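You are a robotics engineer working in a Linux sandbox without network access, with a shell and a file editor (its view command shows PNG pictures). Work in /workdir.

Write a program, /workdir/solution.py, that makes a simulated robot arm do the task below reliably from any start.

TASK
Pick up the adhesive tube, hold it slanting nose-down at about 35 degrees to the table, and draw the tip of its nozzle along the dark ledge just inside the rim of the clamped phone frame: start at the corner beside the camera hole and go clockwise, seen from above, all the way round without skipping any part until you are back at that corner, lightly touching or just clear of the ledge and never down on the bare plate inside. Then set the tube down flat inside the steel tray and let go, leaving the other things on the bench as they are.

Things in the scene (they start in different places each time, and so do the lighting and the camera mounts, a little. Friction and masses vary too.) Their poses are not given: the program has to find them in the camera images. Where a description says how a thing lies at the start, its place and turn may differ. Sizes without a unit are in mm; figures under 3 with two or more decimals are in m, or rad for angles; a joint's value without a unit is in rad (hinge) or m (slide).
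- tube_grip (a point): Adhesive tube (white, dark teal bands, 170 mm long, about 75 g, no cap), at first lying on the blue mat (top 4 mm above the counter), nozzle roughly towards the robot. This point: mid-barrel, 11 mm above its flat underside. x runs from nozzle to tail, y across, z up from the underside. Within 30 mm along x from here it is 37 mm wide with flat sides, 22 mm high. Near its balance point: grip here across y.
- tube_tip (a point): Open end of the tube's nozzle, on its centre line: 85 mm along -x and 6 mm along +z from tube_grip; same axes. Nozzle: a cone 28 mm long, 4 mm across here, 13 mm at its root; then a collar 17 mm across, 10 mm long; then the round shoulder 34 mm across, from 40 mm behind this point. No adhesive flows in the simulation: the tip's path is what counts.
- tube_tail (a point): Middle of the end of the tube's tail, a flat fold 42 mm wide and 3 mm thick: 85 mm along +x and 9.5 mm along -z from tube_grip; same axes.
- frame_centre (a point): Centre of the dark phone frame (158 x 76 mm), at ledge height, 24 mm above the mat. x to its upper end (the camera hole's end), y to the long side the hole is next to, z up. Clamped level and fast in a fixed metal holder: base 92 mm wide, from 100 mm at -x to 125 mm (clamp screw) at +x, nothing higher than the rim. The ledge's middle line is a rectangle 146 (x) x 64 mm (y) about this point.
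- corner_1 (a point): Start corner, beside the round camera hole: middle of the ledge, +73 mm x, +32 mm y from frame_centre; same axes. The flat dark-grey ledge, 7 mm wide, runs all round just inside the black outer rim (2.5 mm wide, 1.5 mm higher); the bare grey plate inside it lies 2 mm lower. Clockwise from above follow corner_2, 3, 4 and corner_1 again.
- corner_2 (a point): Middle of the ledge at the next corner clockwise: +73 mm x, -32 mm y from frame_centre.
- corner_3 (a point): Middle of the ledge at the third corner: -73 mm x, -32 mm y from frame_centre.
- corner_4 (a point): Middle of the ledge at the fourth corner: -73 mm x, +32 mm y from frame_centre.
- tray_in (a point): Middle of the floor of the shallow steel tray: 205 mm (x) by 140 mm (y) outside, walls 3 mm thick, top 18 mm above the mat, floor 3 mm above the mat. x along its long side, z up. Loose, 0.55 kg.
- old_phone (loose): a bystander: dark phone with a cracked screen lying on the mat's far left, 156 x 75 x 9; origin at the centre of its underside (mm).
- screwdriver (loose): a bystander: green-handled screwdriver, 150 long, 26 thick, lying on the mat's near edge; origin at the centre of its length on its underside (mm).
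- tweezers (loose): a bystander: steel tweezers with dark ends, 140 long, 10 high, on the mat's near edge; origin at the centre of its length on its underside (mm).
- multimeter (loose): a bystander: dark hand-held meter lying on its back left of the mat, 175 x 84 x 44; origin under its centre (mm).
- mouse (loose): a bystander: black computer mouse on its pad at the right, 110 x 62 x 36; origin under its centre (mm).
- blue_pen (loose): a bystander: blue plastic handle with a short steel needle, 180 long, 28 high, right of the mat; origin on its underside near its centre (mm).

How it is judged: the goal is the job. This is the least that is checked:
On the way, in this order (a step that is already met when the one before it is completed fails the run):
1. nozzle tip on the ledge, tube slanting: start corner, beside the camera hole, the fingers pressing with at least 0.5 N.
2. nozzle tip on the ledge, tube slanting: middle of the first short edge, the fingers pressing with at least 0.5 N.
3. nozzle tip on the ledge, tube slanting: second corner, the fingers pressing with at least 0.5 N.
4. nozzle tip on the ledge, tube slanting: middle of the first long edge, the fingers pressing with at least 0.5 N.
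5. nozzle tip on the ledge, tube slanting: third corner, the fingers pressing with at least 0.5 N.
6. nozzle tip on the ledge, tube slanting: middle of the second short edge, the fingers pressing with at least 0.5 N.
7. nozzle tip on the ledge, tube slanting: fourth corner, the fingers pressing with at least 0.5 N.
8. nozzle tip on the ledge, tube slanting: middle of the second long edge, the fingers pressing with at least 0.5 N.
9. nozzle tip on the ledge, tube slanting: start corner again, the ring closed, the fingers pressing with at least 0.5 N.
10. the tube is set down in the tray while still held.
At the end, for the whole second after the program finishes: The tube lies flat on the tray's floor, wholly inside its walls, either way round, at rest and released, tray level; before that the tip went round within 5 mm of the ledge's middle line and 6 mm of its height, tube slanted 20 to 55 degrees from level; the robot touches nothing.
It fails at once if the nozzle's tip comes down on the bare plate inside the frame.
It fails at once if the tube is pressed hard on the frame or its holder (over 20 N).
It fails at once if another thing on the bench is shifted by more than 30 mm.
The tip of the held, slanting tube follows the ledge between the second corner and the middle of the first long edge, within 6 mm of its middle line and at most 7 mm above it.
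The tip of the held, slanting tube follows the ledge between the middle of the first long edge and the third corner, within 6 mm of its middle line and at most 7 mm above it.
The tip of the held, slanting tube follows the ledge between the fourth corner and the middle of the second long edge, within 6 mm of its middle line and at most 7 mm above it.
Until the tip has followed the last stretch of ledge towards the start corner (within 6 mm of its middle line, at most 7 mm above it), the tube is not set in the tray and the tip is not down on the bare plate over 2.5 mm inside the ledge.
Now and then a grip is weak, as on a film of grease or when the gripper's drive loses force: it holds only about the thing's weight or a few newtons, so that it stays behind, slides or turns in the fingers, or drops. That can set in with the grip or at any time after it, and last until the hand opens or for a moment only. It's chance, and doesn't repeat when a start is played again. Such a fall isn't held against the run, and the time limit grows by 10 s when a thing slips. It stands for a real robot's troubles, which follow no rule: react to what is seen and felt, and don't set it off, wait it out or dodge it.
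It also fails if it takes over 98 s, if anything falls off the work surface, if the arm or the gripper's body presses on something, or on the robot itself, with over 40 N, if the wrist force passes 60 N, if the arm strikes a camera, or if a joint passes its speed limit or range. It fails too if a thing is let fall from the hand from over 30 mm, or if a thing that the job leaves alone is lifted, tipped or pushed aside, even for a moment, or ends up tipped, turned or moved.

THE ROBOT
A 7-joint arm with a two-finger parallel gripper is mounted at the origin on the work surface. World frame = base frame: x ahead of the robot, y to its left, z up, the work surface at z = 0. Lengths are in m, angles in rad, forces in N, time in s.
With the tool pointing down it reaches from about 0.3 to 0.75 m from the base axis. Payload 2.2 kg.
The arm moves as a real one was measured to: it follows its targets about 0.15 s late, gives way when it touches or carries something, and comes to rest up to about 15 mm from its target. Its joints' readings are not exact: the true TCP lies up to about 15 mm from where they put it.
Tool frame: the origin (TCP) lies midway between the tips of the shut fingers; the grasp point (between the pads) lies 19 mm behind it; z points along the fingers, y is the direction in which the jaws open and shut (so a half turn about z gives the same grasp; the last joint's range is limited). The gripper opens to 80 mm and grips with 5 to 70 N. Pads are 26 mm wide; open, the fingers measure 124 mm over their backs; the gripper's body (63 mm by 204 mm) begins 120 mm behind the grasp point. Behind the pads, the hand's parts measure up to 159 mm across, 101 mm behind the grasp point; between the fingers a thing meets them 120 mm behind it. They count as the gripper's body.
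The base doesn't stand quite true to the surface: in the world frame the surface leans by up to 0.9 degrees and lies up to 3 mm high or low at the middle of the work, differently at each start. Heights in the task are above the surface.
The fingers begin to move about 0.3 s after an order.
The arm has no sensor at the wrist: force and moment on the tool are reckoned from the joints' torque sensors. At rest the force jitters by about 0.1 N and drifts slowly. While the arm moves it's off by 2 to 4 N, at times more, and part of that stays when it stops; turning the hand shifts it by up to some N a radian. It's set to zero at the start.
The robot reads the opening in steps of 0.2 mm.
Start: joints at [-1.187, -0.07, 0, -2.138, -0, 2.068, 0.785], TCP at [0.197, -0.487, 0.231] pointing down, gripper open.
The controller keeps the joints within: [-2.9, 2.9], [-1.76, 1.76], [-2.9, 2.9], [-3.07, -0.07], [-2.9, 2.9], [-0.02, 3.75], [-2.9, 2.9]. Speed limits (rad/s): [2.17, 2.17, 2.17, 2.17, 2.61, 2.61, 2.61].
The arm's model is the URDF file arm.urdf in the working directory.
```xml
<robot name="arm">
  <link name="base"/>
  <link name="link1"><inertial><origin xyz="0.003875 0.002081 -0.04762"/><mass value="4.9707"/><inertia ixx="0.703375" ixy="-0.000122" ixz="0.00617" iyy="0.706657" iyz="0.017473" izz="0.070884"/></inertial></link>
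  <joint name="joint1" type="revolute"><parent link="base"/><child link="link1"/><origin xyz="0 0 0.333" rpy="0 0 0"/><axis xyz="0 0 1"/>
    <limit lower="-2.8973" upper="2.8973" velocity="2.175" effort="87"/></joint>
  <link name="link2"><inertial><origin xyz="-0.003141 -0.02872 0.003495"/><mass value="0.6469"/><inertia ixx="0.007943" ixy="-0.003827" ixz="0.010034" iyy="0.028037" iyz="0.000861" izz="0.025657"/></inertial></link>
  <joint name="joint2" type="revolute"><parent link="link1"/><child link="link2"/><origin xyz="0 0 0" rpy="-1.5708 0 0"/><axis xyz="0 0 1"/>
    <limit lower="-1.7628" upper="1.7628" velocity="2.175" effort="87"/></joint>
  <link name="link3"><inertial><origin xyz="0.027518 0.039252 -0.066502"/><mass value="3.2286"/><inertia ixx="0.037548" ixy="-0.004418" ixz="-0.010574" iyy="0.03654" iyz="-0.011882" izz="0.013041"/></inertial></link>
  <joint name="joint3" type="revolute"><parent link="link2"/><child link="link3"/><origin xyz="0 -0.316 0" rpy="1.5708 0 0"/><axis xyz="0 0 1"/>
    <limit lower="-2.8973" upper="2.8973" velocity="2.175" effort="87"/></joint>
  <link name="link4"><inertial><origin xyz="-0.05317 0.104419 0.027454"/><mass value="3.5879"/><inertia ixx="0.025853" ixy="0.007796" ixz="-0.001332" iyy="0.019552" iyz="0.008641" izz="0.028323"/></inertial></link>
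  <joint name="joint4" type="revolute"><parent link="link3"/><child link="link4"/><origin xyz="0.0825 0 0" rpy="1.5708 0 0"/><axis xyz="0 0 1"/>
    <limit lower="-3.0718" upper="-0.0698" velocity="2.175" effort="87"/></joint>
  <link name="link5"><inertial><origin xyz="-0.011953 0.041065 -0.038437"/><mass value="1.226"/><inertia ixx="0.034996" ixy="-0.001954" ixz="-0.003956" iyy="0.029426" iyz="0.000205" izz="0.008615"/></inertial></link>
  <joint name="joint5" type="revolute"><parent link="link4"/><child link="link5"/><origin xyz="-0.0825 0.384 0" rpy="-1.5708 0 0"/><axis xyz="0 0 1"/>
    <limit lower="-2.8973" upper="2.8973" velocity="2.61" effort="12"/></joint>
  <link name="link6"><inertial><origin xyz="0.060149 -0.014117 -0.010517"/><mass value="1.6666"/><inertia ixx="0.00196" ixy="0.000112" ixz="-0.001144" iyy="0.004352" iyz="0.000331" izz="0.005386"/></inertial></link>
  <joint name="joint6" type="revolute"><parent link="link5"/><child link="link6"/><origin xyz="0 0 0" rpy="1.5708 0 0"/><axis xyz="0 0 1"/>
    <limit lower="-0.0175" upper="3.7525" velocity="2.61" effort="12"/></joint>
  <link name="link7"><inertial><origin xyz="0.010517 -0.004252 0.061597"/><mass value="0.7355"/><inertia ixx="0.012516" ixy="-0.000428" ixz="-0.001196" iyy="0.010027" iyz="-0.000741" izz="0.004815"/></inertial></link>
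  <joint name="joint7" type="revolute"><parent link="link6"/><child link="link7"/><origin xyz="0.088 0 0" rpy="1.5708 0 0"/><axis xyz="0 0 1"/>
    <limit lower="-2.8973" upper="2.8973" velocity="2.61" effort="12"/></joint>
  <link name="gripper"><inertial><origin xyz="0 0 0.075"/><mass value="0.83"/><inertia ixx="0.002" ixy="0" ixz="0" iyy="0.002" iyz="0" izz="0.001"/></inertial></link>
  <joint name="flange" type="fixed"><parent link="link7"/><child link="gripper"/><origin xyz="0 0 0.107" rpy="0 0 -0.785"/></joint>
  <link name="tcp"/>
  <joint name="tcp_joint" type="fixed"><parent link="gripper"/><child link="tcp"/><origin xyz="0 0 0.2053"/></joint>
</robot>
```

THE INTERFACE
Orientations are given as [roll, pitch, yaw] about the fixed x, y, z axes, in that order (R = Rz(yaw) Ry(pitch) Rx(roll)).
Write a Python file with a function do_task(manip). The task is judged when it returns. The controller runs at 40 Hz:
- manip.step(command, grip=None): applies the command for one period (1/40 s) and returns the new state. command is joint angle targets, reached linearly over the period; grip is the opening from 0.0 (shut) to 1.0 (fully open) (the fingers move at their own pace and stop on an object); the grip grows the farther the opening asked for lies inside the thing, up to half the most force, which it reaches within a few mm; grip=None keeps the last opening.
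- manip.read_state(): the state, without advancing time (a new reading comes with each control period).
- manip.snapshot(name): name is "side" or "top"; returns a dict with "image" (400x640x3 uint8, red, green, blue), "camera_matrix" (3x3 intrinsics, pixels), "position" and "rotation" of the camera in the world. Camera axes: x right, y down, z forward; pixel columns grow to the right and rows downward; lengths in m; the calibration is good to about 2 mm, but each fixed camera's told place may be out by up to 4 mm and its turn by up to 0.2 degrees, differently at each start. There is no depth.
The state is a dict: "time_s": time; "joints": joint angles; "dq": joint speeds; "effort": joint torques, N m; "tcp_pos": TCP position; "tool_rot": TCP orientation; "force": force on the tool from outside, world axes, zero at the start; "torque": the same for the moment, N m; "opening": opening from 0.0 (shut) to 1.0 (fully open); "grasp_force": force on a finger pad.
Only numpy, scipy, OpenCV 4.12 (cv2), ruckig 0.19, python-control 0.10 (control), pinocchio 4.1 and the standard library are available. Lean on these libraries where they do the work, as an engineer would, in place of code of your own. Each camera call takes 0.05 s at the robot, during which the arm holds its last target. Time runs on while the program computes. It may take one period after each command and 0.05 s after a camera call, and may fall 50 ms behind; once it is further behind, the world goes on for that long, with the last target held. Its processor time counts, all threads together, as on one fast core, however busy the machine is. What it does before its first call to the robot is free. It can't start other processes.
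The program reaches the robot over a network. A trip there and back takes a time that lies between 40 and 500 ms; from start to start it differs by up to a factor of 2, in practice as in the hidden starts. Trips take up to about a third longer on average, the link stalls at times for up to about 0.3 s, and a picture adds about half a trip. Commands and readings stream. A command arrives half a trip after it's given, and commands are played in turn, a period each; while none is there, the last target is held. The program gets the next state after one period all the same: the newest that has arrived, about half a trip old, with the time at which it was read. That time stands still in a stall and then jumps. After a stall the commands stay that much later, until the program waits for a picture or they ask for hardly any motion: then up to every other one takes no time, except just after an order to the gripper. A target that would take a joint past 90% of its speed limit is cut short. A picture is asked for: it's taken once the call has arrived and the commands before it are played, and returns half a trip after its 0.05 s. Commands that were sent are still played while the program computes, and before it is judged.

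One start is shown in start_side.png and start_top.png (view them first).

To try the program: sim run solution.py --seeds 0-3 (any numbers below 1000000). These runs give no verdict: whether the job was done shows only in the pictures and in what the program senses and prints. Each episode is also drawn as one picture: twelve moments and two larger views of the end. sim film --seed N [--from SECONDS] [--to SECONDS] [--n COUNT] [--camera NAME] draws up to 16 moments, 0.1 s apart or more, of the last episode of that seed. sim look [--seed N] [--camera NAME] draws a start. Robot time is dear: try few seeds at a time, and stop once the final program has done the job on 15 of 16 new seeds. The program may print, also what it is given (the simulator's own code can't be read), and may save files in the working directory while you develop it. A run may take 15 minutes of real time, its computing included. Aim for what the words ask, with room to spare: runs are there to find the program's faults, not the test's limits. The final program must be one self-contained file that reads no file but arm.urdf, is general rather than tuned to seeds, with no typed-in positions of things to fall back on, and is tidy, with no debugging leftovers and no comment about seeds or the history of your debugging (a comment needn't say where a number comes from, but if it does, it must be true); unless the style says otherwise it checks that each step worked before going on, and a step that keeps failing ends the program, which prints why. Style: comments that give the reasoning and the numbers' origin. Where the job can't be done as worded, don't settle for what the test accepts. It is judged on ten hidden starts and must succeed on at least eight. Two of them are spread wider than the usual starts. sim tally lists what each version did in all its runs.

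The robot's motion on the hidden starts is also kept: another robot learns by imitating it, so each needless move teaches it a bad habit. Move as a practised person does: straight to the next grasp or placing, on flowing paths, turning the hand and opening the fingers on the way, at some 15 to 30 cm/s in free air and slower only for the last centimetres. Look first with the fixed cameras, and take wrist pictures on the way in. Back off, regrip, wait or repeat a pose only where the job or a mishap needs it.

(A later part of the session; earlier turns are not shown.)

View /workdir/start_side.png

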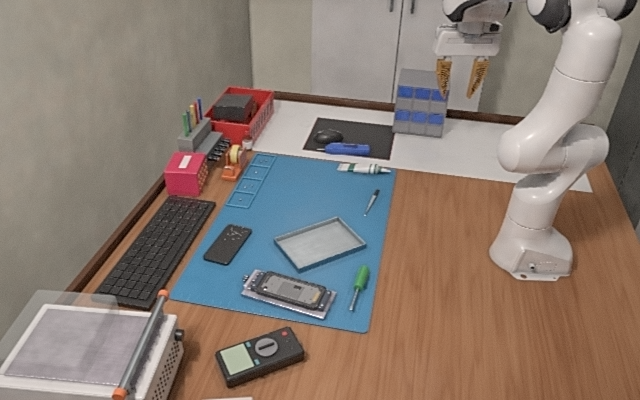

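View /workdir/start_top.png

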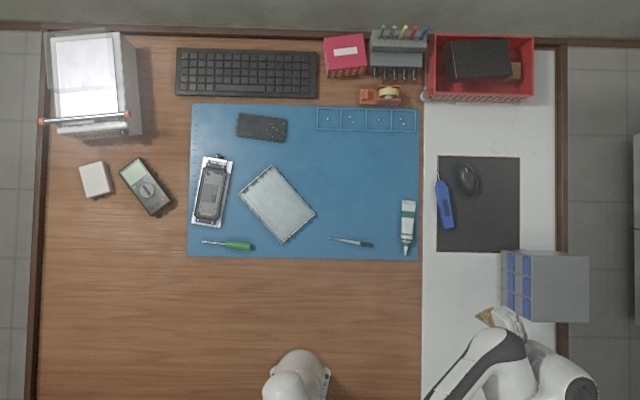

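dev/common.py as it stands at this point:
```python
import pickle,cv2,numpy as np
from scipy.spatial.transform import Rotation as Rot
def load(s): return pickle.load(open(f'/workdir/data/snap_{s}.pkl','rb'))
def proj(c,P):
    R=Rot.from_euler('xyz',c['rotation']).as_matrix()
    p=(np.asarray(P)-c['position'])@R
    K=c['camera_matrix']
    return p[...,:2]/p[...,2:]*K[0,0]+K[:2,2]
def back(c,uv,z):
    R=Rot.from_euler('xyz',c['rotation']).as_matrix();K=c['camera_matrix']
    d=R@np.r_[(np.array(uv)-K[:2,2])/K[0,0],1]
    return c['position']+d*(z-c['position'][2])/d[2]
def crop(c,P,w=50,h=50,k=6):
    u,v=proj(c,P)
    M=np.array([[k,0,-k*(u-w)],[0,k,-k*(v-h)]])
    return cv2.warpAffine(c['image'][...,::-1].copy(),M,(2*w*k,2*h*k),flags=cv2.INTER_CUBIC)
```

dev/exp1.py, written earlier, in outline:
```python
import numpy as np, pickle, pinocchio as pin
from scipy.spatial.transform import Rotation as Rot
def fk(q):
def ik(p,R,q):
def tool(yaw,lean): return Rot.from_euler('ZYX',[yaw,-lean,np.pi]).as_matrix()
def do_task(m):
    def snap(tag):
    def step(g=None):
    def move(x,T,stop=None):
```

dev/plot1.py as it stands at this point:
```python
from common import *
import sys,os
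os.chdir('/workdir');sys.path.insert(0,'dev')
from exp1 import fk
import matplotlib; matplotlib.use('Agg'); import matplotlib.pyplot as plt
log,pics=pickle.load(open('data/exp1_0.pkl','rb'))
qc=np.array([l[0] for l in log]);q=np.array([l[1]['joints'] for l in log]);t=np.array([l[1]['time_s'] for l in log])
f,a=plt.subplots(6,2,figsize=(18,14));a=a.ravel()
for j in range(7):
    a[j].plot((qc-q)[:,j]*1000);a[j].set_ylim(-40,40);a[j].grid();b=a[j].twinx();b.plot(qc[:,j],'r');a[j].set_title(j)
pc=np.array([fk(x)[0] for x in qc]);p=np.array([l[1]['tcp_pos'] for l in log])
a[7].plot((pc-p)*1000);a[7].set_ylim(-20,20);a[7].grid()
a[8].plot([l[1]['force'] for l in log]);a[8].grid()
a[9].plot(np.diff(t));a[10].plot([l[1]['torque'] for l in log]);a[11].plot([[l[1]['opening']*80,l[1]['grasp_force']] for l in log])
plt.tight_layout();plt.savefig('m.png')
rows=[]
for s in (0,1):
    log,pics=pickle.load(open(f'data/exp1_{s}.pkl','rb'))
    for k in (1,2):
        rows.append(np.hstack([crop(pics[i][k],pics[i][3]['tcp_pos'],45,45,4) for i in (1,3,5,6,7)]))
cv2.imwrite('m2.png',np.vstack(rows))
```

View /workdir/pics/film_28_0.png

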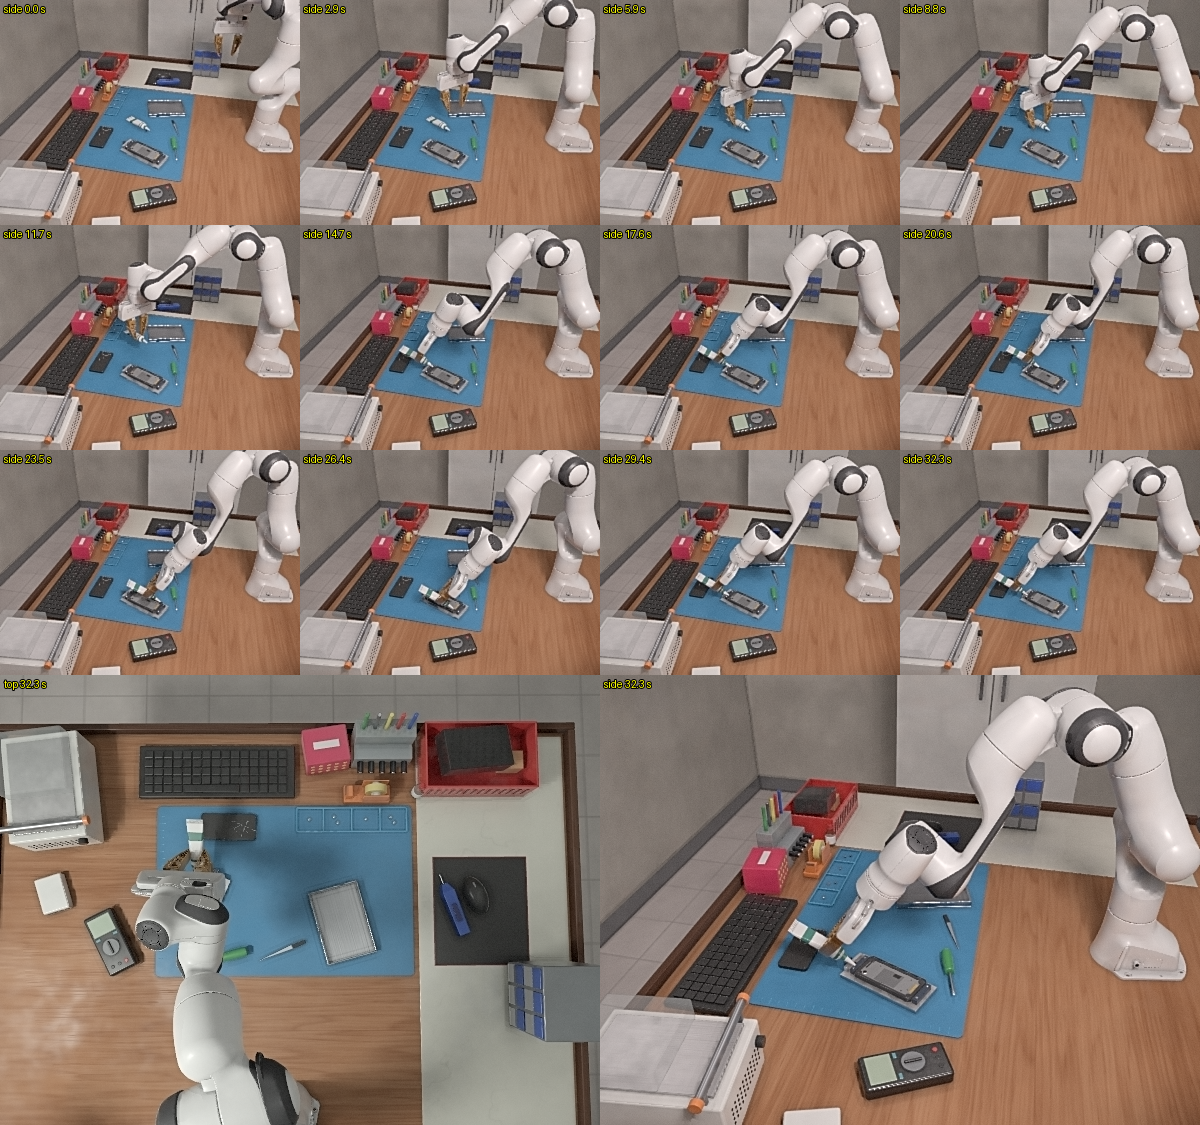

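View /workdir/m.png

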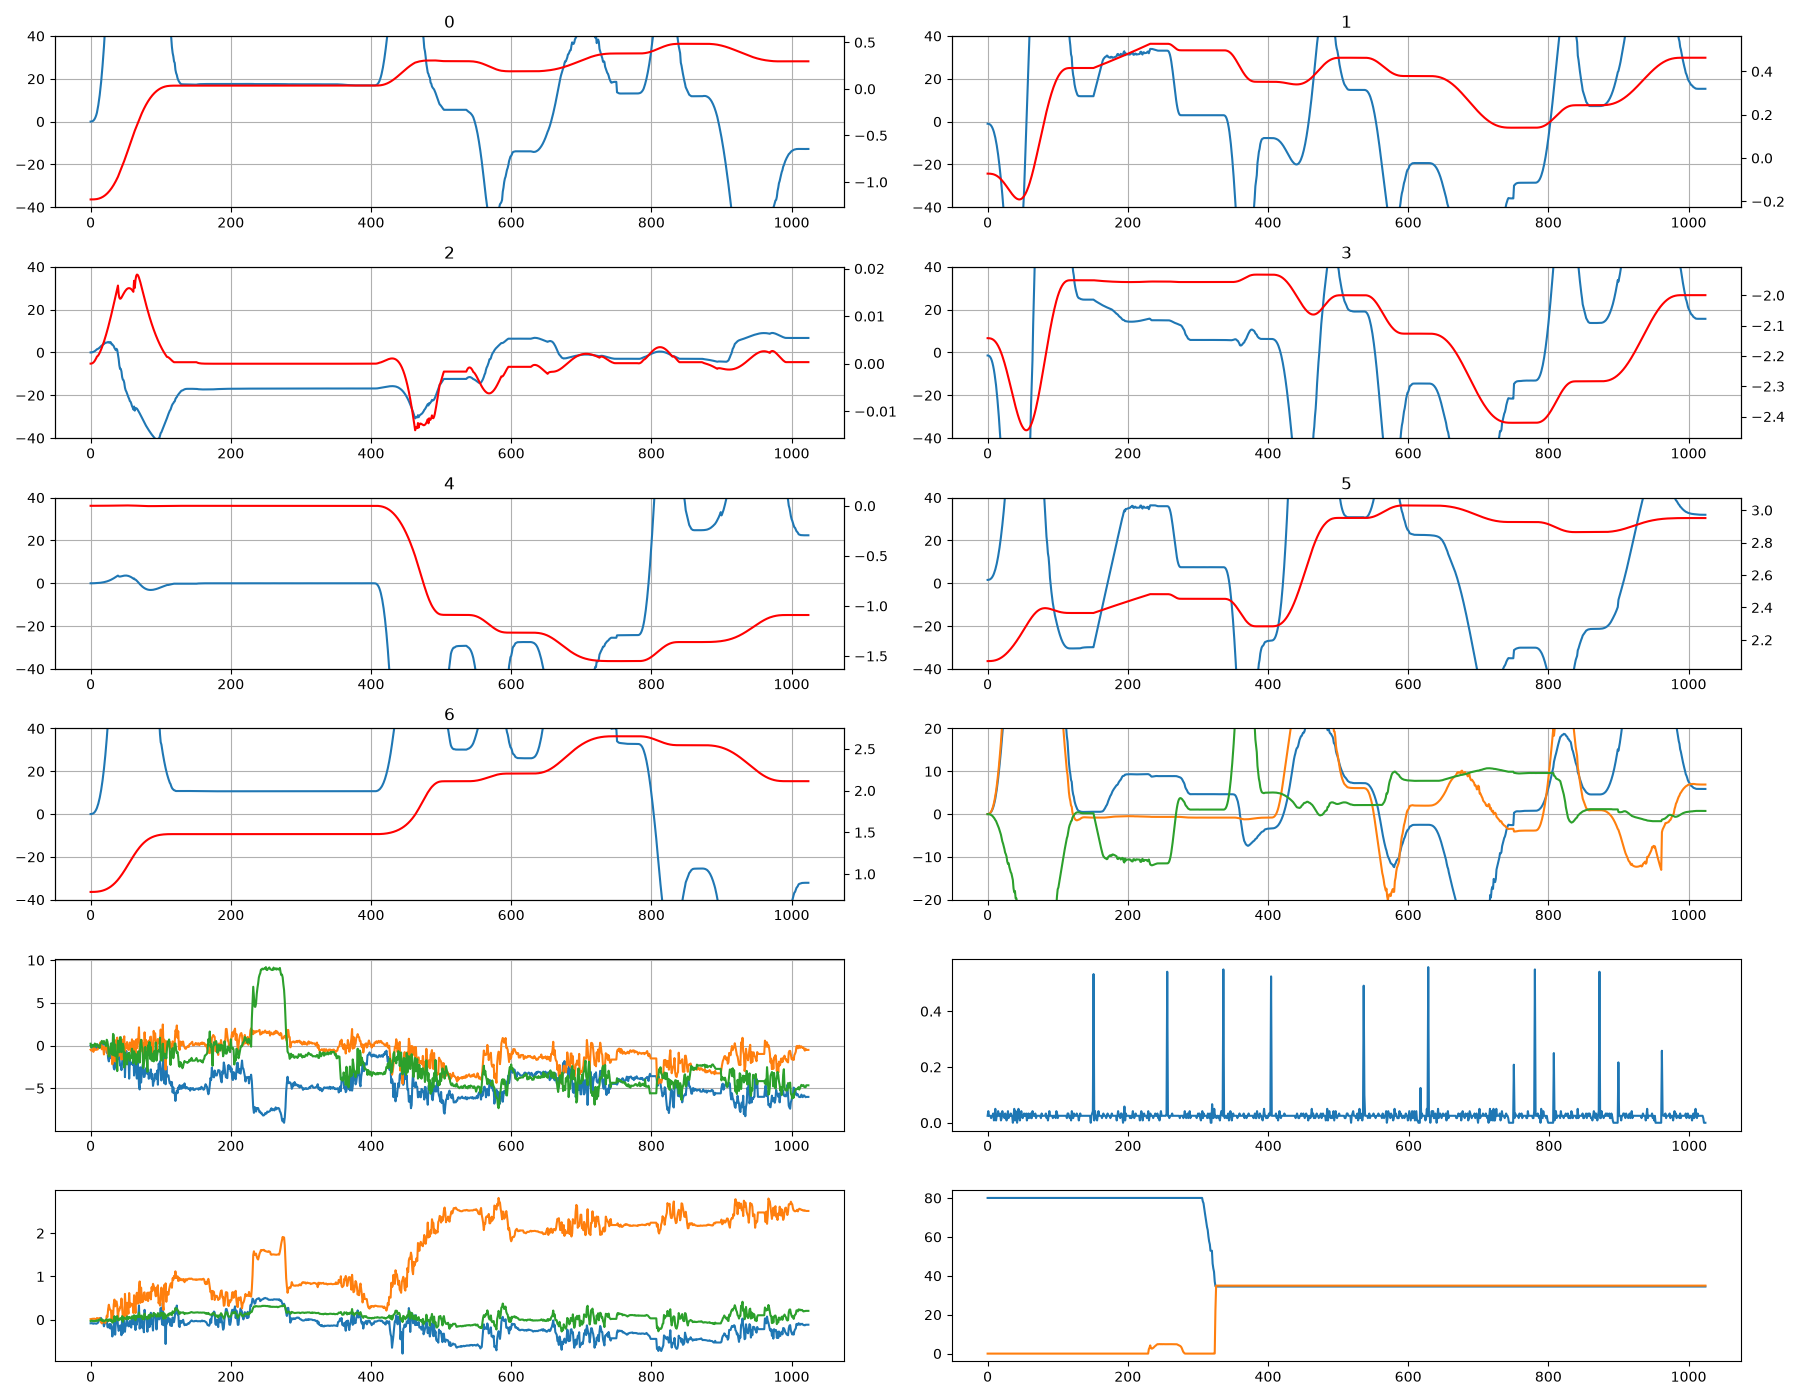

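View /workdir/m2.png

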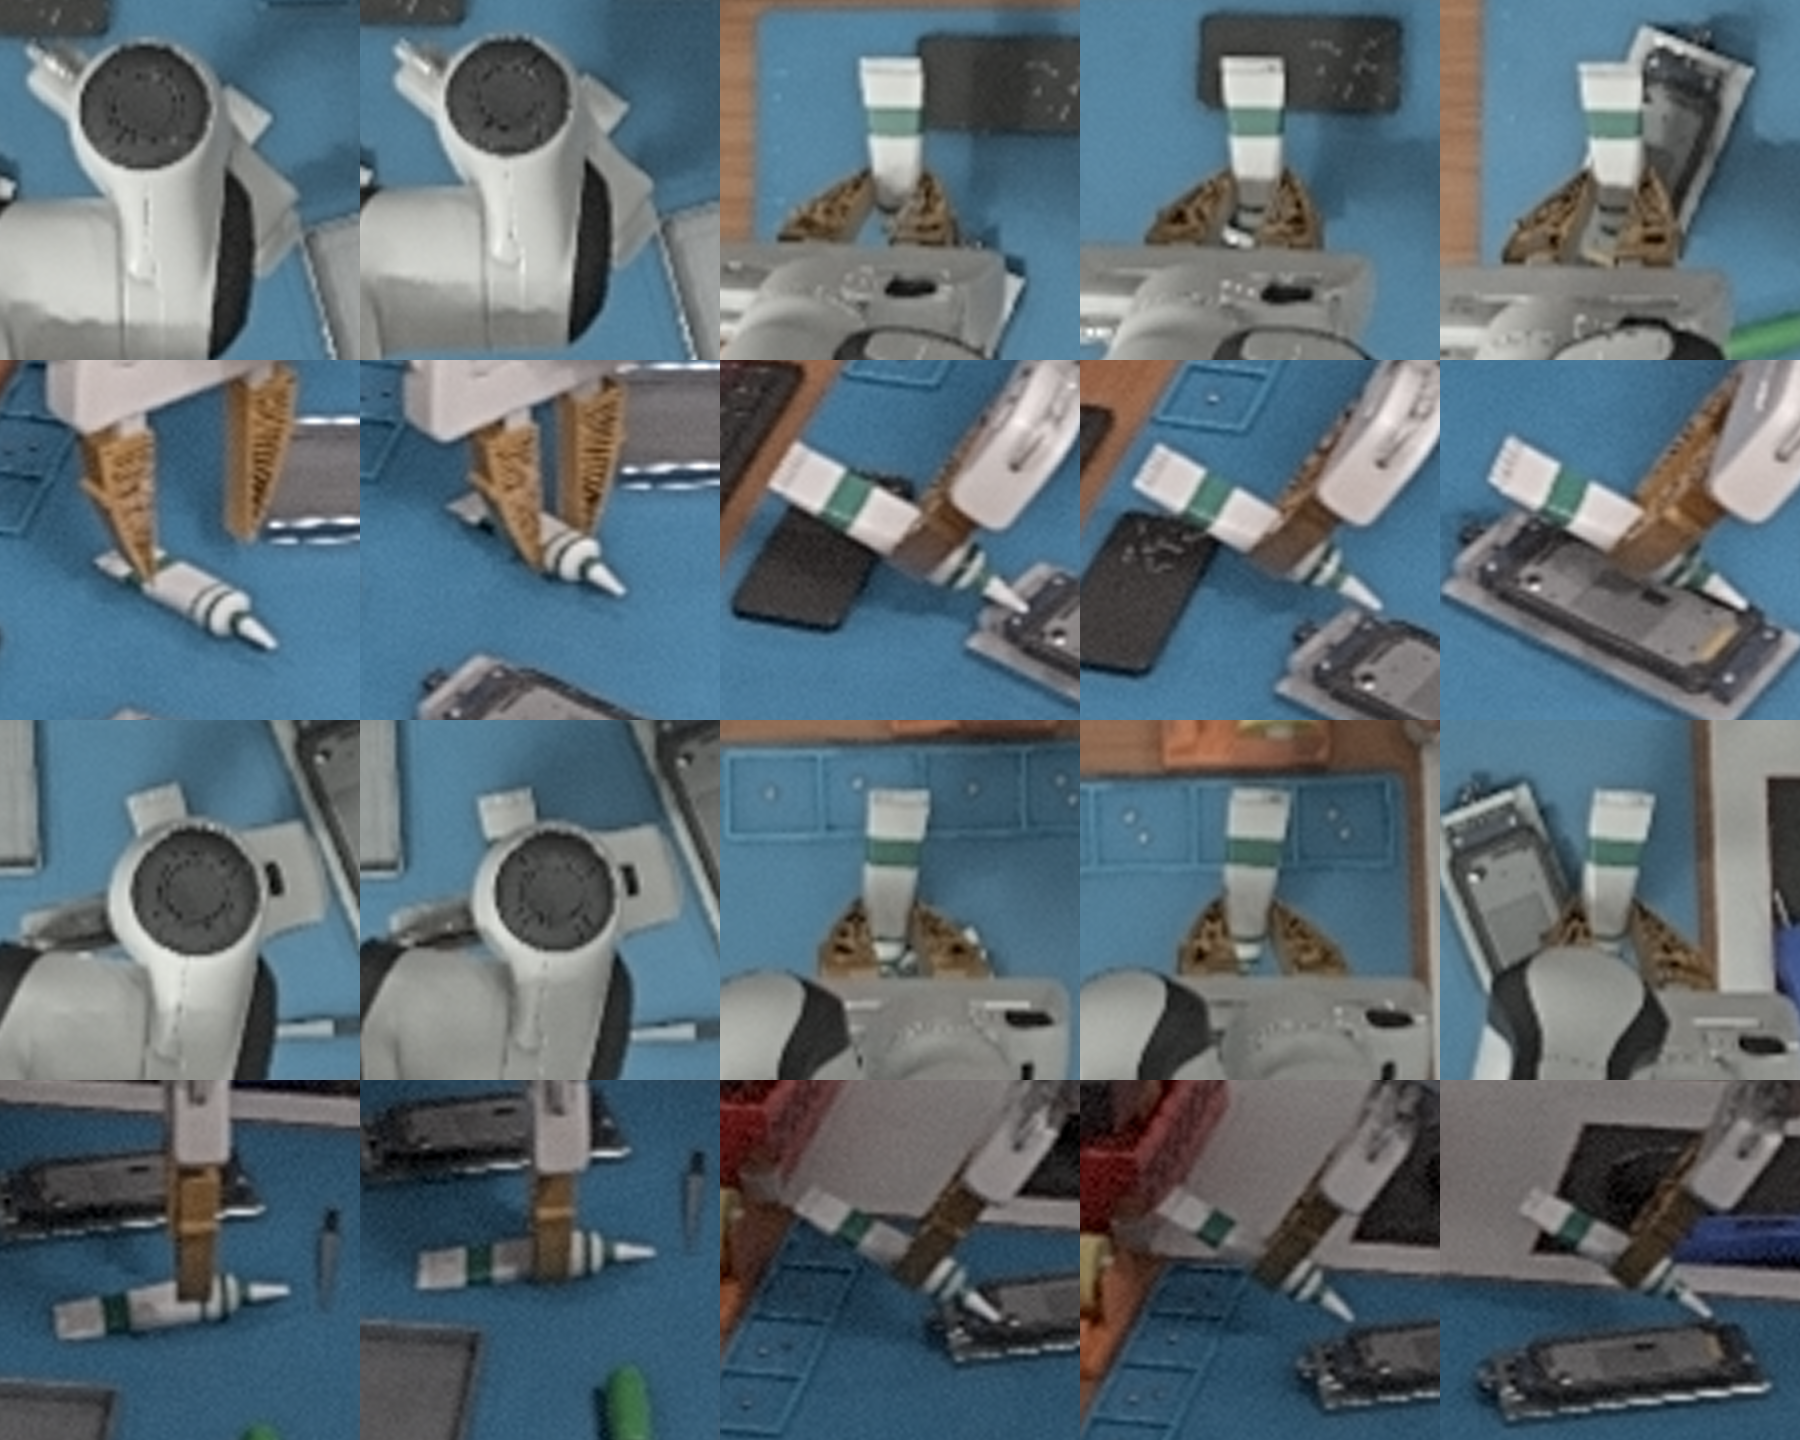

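```bash
cd /workdir/dev; cat > ident.py <<'E'
from common import *
import sys,os
os.chdir('/workdir');sys.path.insert(0,'dev')
from exp1 import *
import matplotlib; matplotlib.use('Agg'); import matplotlib.pyplot as plt
Kq=np.diag([40,30,50,25,35,25,10.]);Dq=np.diag([4,6,5,5,3,2,1.]);Kx=np.diag([750,750,750,15,15,15.]);Dx=np.diag([37,37,37,2,2,2.])
f,a=plt.subplots(7,2,figsize=(18,16))
for col,(s,dl) in enumerate(((0,6),(1,5))):
    log,pics=pickle.load(open(f'data/exp1_{s}.pkl','rb'))
    qc=np.array([l[0] for l in log]);q=np.array([l[1]['joints'] for l in log]);dq=np.array([l[1]['dq'] for l in log]);t=np.array([l[1]['time_s'] for l in log])
    print(t[:12],q[100:103],dq[100:103])
    tau=[];tv=[]
    for i in range(len(q)):
        J=pin.computeFrameJacobian(M,D,q[i],M.getFrameId('gripper'),pin.LOCAL_WORLD_ALIGNED)
        tau.append((J.T@Kx@J+Kq)@(qc[max(i-dl,0)]-q[i]));tv.append((J.T@Dx@J+Dq)@dq[i])
    tau=np.array(tau);tv=np.array(tv)
    for j in range(7):
        a[j,col].plot(tau[:,j]);a[j,col].plot((tau-tv)[:,j]);a[j,col].plot(dq[:,j]*10,'r',lw=.5);a[j,col].set_ylim(-4,4);a[j,col].grid()
plt.tight_layout();plt.savefig('m.png')
E
python3 ident.py
```

View /workdir/m.png

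```text
[0.45   0.475  0.5167 0.5417 0.5667 0.5917 0.6083 0.6333 0.6583 0.6917
 0.7    0.7167] [[-9.86887900e-02  2.27892120e-01  4.13581834e-02 -2.17078807e+00
   4.00029156e-06  2.39660043e+00  1.43706043e+00]
 [-9.24565238e-02  2.36202122e-01  4.06374912e-02 -2.16217903e+00
  -1.32896818e-06  2.39659868e+00  1.43935817e+00]
 [-8.34706934e-02  2.48330821e-01  3.95348186e-02 -2.14950434e+00
   2.53005975e-06  2.39660123e+00  1.44257503e+00]] [[ 3.78281593e-01  5.04556220e-01 -4.22918601e-02  5.17719999e-01
   5.15045990e-04  2.03379428e-03  1.41405335e-01]
 [ 3.67803722e-01  4.96143235e-01 -4.53063194e-02  5.14300648e-01
   2.97206383e-03  5.07570496e-04  1.34882991e-01]
 [ 3.50451968e-01  4.78406070e-01 -4.56909876e-02  4.99387224e-01
  -6.42721803e-04  1.43550840e-03  1.21727247e-01]]
[0.3917 0.4083 0.45   0.475  0.4917 0.525  0.5417 0.5667 0.5917 0.6167
 0.6417 0.6583] [[-2.53188353e-01  2.03246183e-02  4.07660801e-02 -2.46826159e+00
  -6.39993290e-06  2.48099454e+00  4.87161458e-01]
 [-2.47503874e-01  2.56476614e-02  4.05192540e-02 -2.46463584e+00
  -8.41147148e-06  2.48260488e+00  4.84037415e-01]
 [-2.36594935e-01  3.59736948e-02  3.98241818e-02 -2.45752289e+00
   4.34480797e-06  2.48558949e+00  4.77885966e-01]] [[ 0.34507841  0.32143052 -0.01306511  0.21804372  0.00058768  0.09876289
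  -0.18852735]
 [ 0.33714295  0.31752    -0.01554954  0.21607674 -0.00073255  0.09417692
  -0.18693077]
 [ 0.31804426  0.30236102 -0.02403638  0.21185484 -0.00036823  0.08138018
  -0.18320071]]
```

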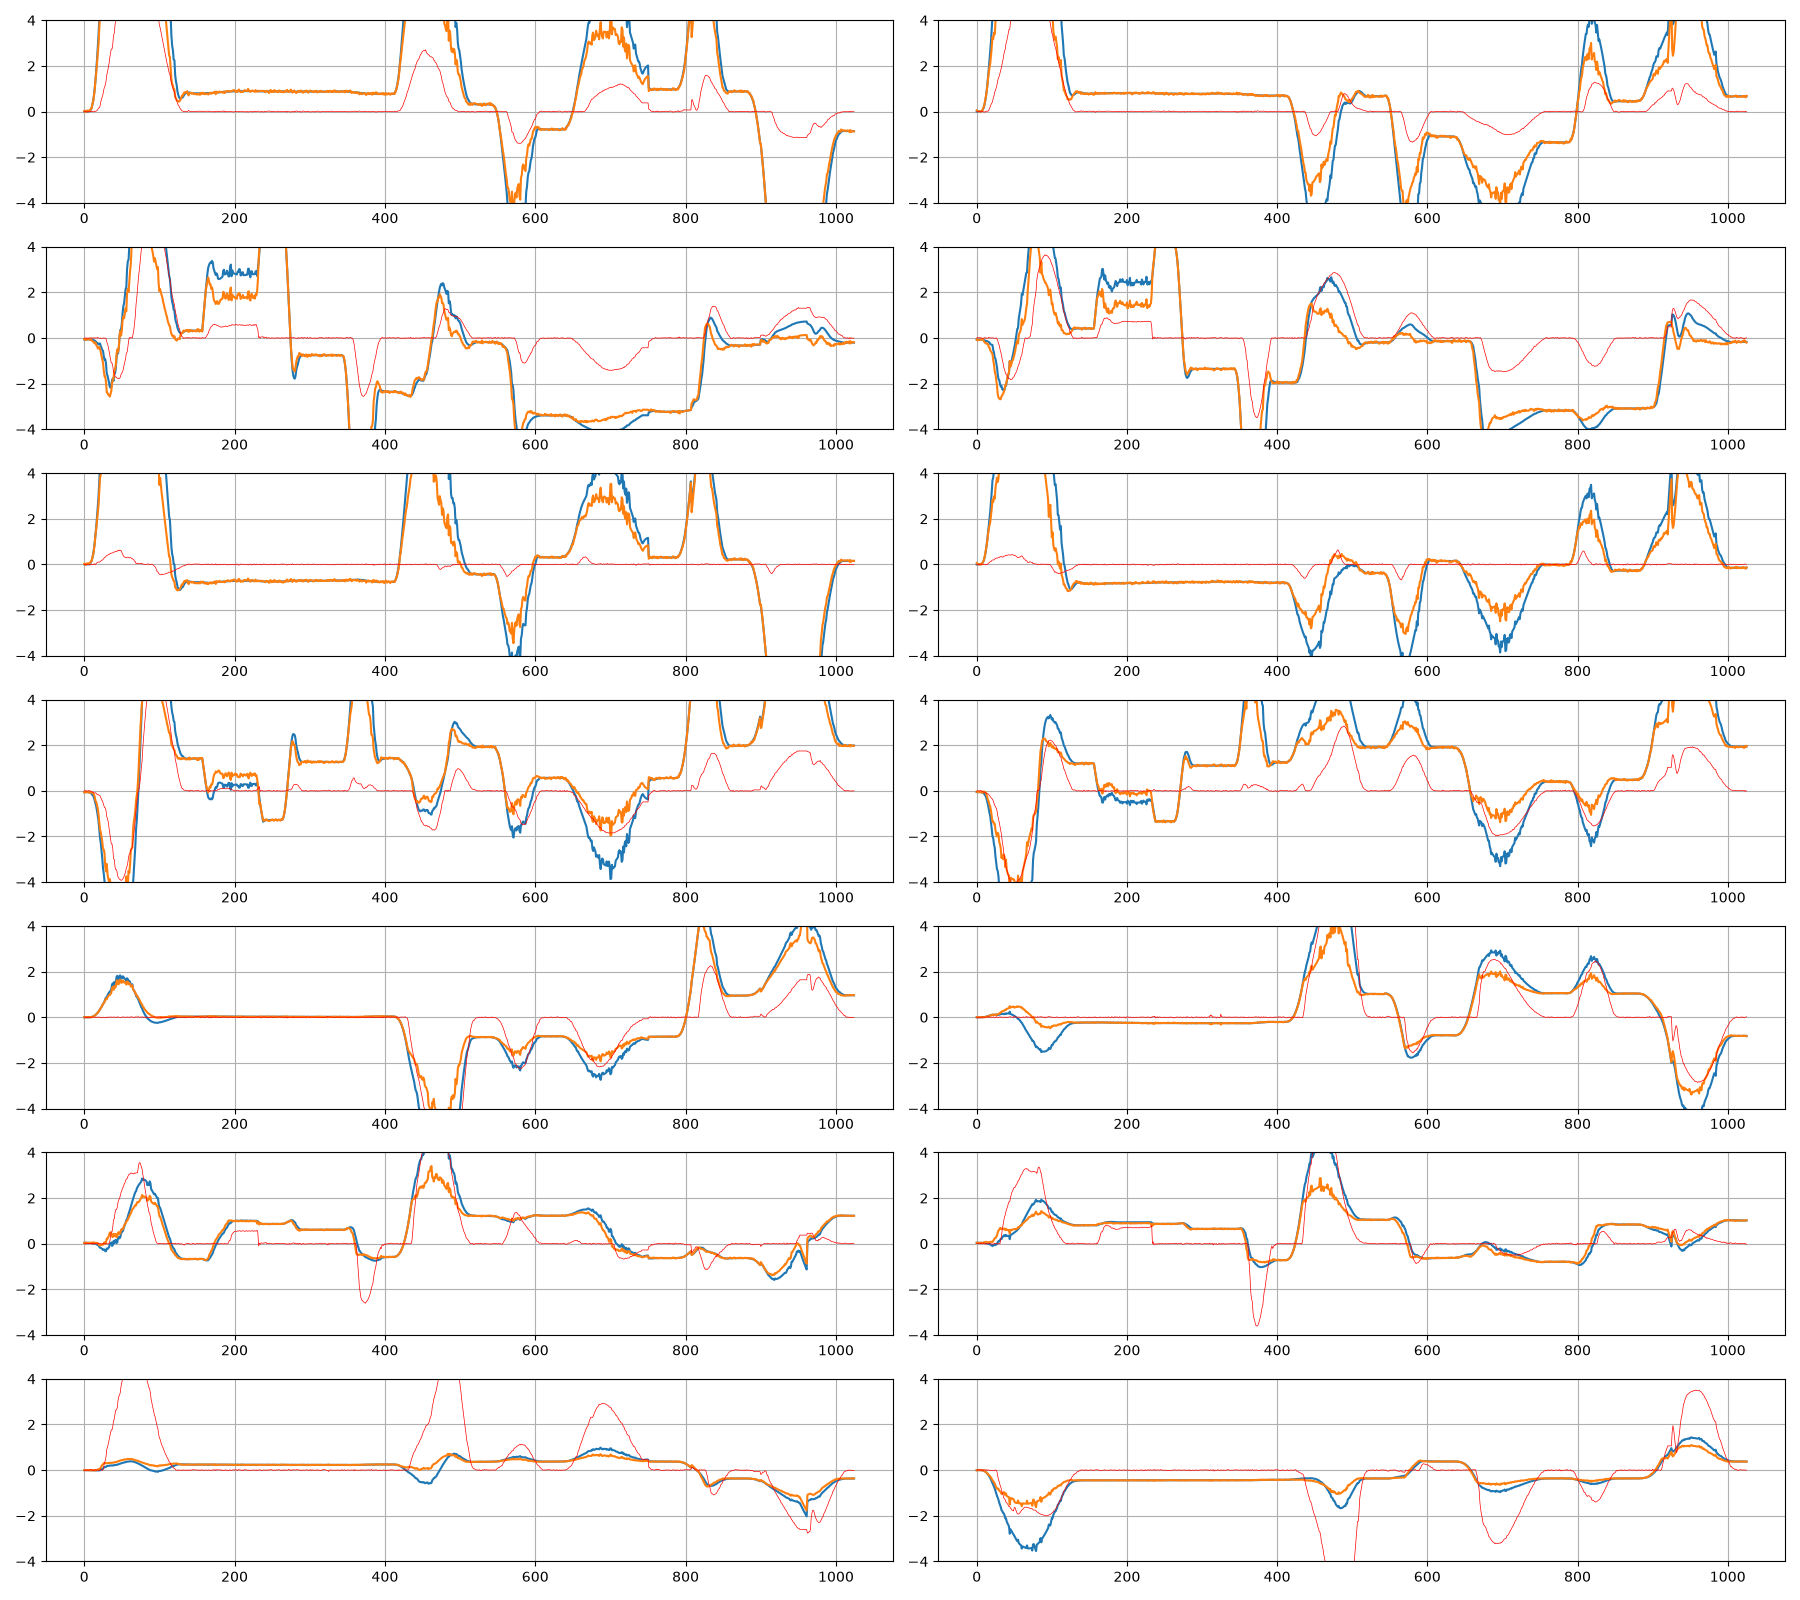

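```bash
cd /workdir/dev; cat > ident2.py <<'E'
from common import *
import sys,os
os.chdir('/workdir');sys.path.insert(0,'dev')
from exp1 import *
from scipy.optimize import least_squares
from scipy.interpolate import interp1d
from scipy.signal import savgol_filter
np.set_printoptions(precision=3,suppress=True,linewidth=150)
import matplotlib; matplotlib.use('Agg'); import matplotlib.pyplot as plt
f,a=plt.subplots(7,2,figsize=(18,16))
for s in (0,1):
    log,pics=pickle.load(open(f'data/exp1_{s}.pkl','rb'))
    qc=np.array([l[0] for l in log]);q=np.array([l[1]['joints'] for l in log]);dq=np.array([l[1]['dq'] for l in log]);t=np.array([l[1]['time_s'] for l in log])
    b=[p[4] for p in pics]; idx=[];u=np.zeros(len(q));seg=np.zeros(len(q),int)
    ddq=np.zeros_like(q)
    for k,(i0,i1) in enumerate(zip(b[:-1],b[1:])):
        if k in(1,2):continue
        ii=np.arange(i0,i1);off=np.median((t[ii]-ii*.025)[8:30]);u[ii]=(t[ii]-off)/.025;seg[ii]=k
        st=np.where(np.diff(t[ii])>.1)[0];end=i0+st[0]-8 if len(st) else i1
        idx+=list(range(i0+8,end))
        tt,ui=np.unique(t[ii],return_index=True);g=np.arange(tt[0],tt[-1],.025)
        ddq[ii]=interp1d(g,savgol_filter(interp1d(tt,dq[ii][ui],axis=0)(g),7,2,deriv=1,delta=.025,axis=0),axis=0,fill_value='extrapolate')(t[ii])
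    idx=np.array(idx);qi=interp1d(np.arange(len(q)),qc,axis=0,fill_value='extrapolate')
    Jg=np.array([pin.computeFrameJacobian(M,D,q[i],M.getFrameId('gripper'),pin.LOCAL_WORLD_ALIGNED).copy() for i in idx])
    Jt=np.array([pin.computeFrameJacobian(M,D,q[i],F,pin.LOCAL_WORLD_ALIGNED).copy() for i in idx])
    G=np.array([pin.computeGeneralizedGravity(M,D,q[i]).copy() for i in idx])
    I=np.array([pin.rnea(M,D,q[i],dq[i],ddq[i]).copy() for i in idx])-G
    mov=np.abs(dq[idx])>.015;held=(idx>b[3]+10)
    def res(x,full=False):
        d=x[0]+np.r_[0,x[47:55]][np.maximum(seg[idx]-1,0)];Kq=x[1:8];Kx=np.repeat(x[8:10],3);Dq=x[10:17];Dx=np.repeat(x[17:19],3);Fc=x[19:26];bias=x[26:33];arm=x[33:40]
        J=Jg+(Jt-Jg)*x[40]
        e=qi(u[idx]-d)-q[idx];v=dq[idx]
        tau=Kq*e-Dq*v+np.einsum('nij,ni->nj',J,Kx*np.einsum('nij,nj->ni',J,e)-Dx*np.einsum('nij,nj->ni',J,v))-I-arm*ddq[idx]-bias-Jt[:,2]*(held*x[41]+x[42])[:,None]
        if full:return tau
        r=(tau-(Fc+x[43]*np.abs(G))*np.sign(v))[mov]
        return np.r_[r,(x-x0)/sg*.1]
    x0=np.r_[8,40,30,50,25,35,25,10,750,15,4,6,5,5,3,2,1,37,2,np.ones(7),np.zeros(7),np.ones(7)*.1,0,.75,0,0,0,0,0,np.zeros(8)]
    sg=np.r_[10,x0[1:19]*np.r_[np.ones(9)*.05,np.ones(9)*.5],np.ones(7),np.ones(7)*.3,np.ones(7)*.2,1,.1,1,.1,1,1,1,np.ones(8)]
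    r=least_squares(res,x0,x_scale=sg,loss='soft_l1',f_scale=.1);x=r.x
    print('d',x[0],x[47:],'\nK',x[1:10],'\nD',x[10:19],'\nFc',x[19:26],'\nbias',x[26:33],'\narm',x[33:40],x[40:44],'rms',res(x).std())
    tau=res(x,True)
    for j in range(7):
        a[j,s].plot(tau[:,j]);a[j,s].plot(dq[idx,j]*5,'r',lw=.5);a[j,s].set_ylim(-2.5,2.5);a[j,s].grid()
plt.tight_layout();plt.savefig('m.png')
E
python3 ident2.py
```

View /workdir/m.png

```text
Traceback (most recent call last):
  File "/workdir/dev/ident2.py", line 22, in <module>
    ddq[ii]=interp1d(g,savgol_filter(interp1d(tt,dq[ii][ui],axis=0)(g),7,2,deriv=1,delta=.025,axis=0),axis=0,fill_value='extrapolate')(t[ii])
                                     ~~~~~~~~~~~~~~~~~~~~~~~~~~~~~~^^^
ValueError: A value (12.125000000000023) in x_new is above the interpolation range's maximum value (12.125).
```

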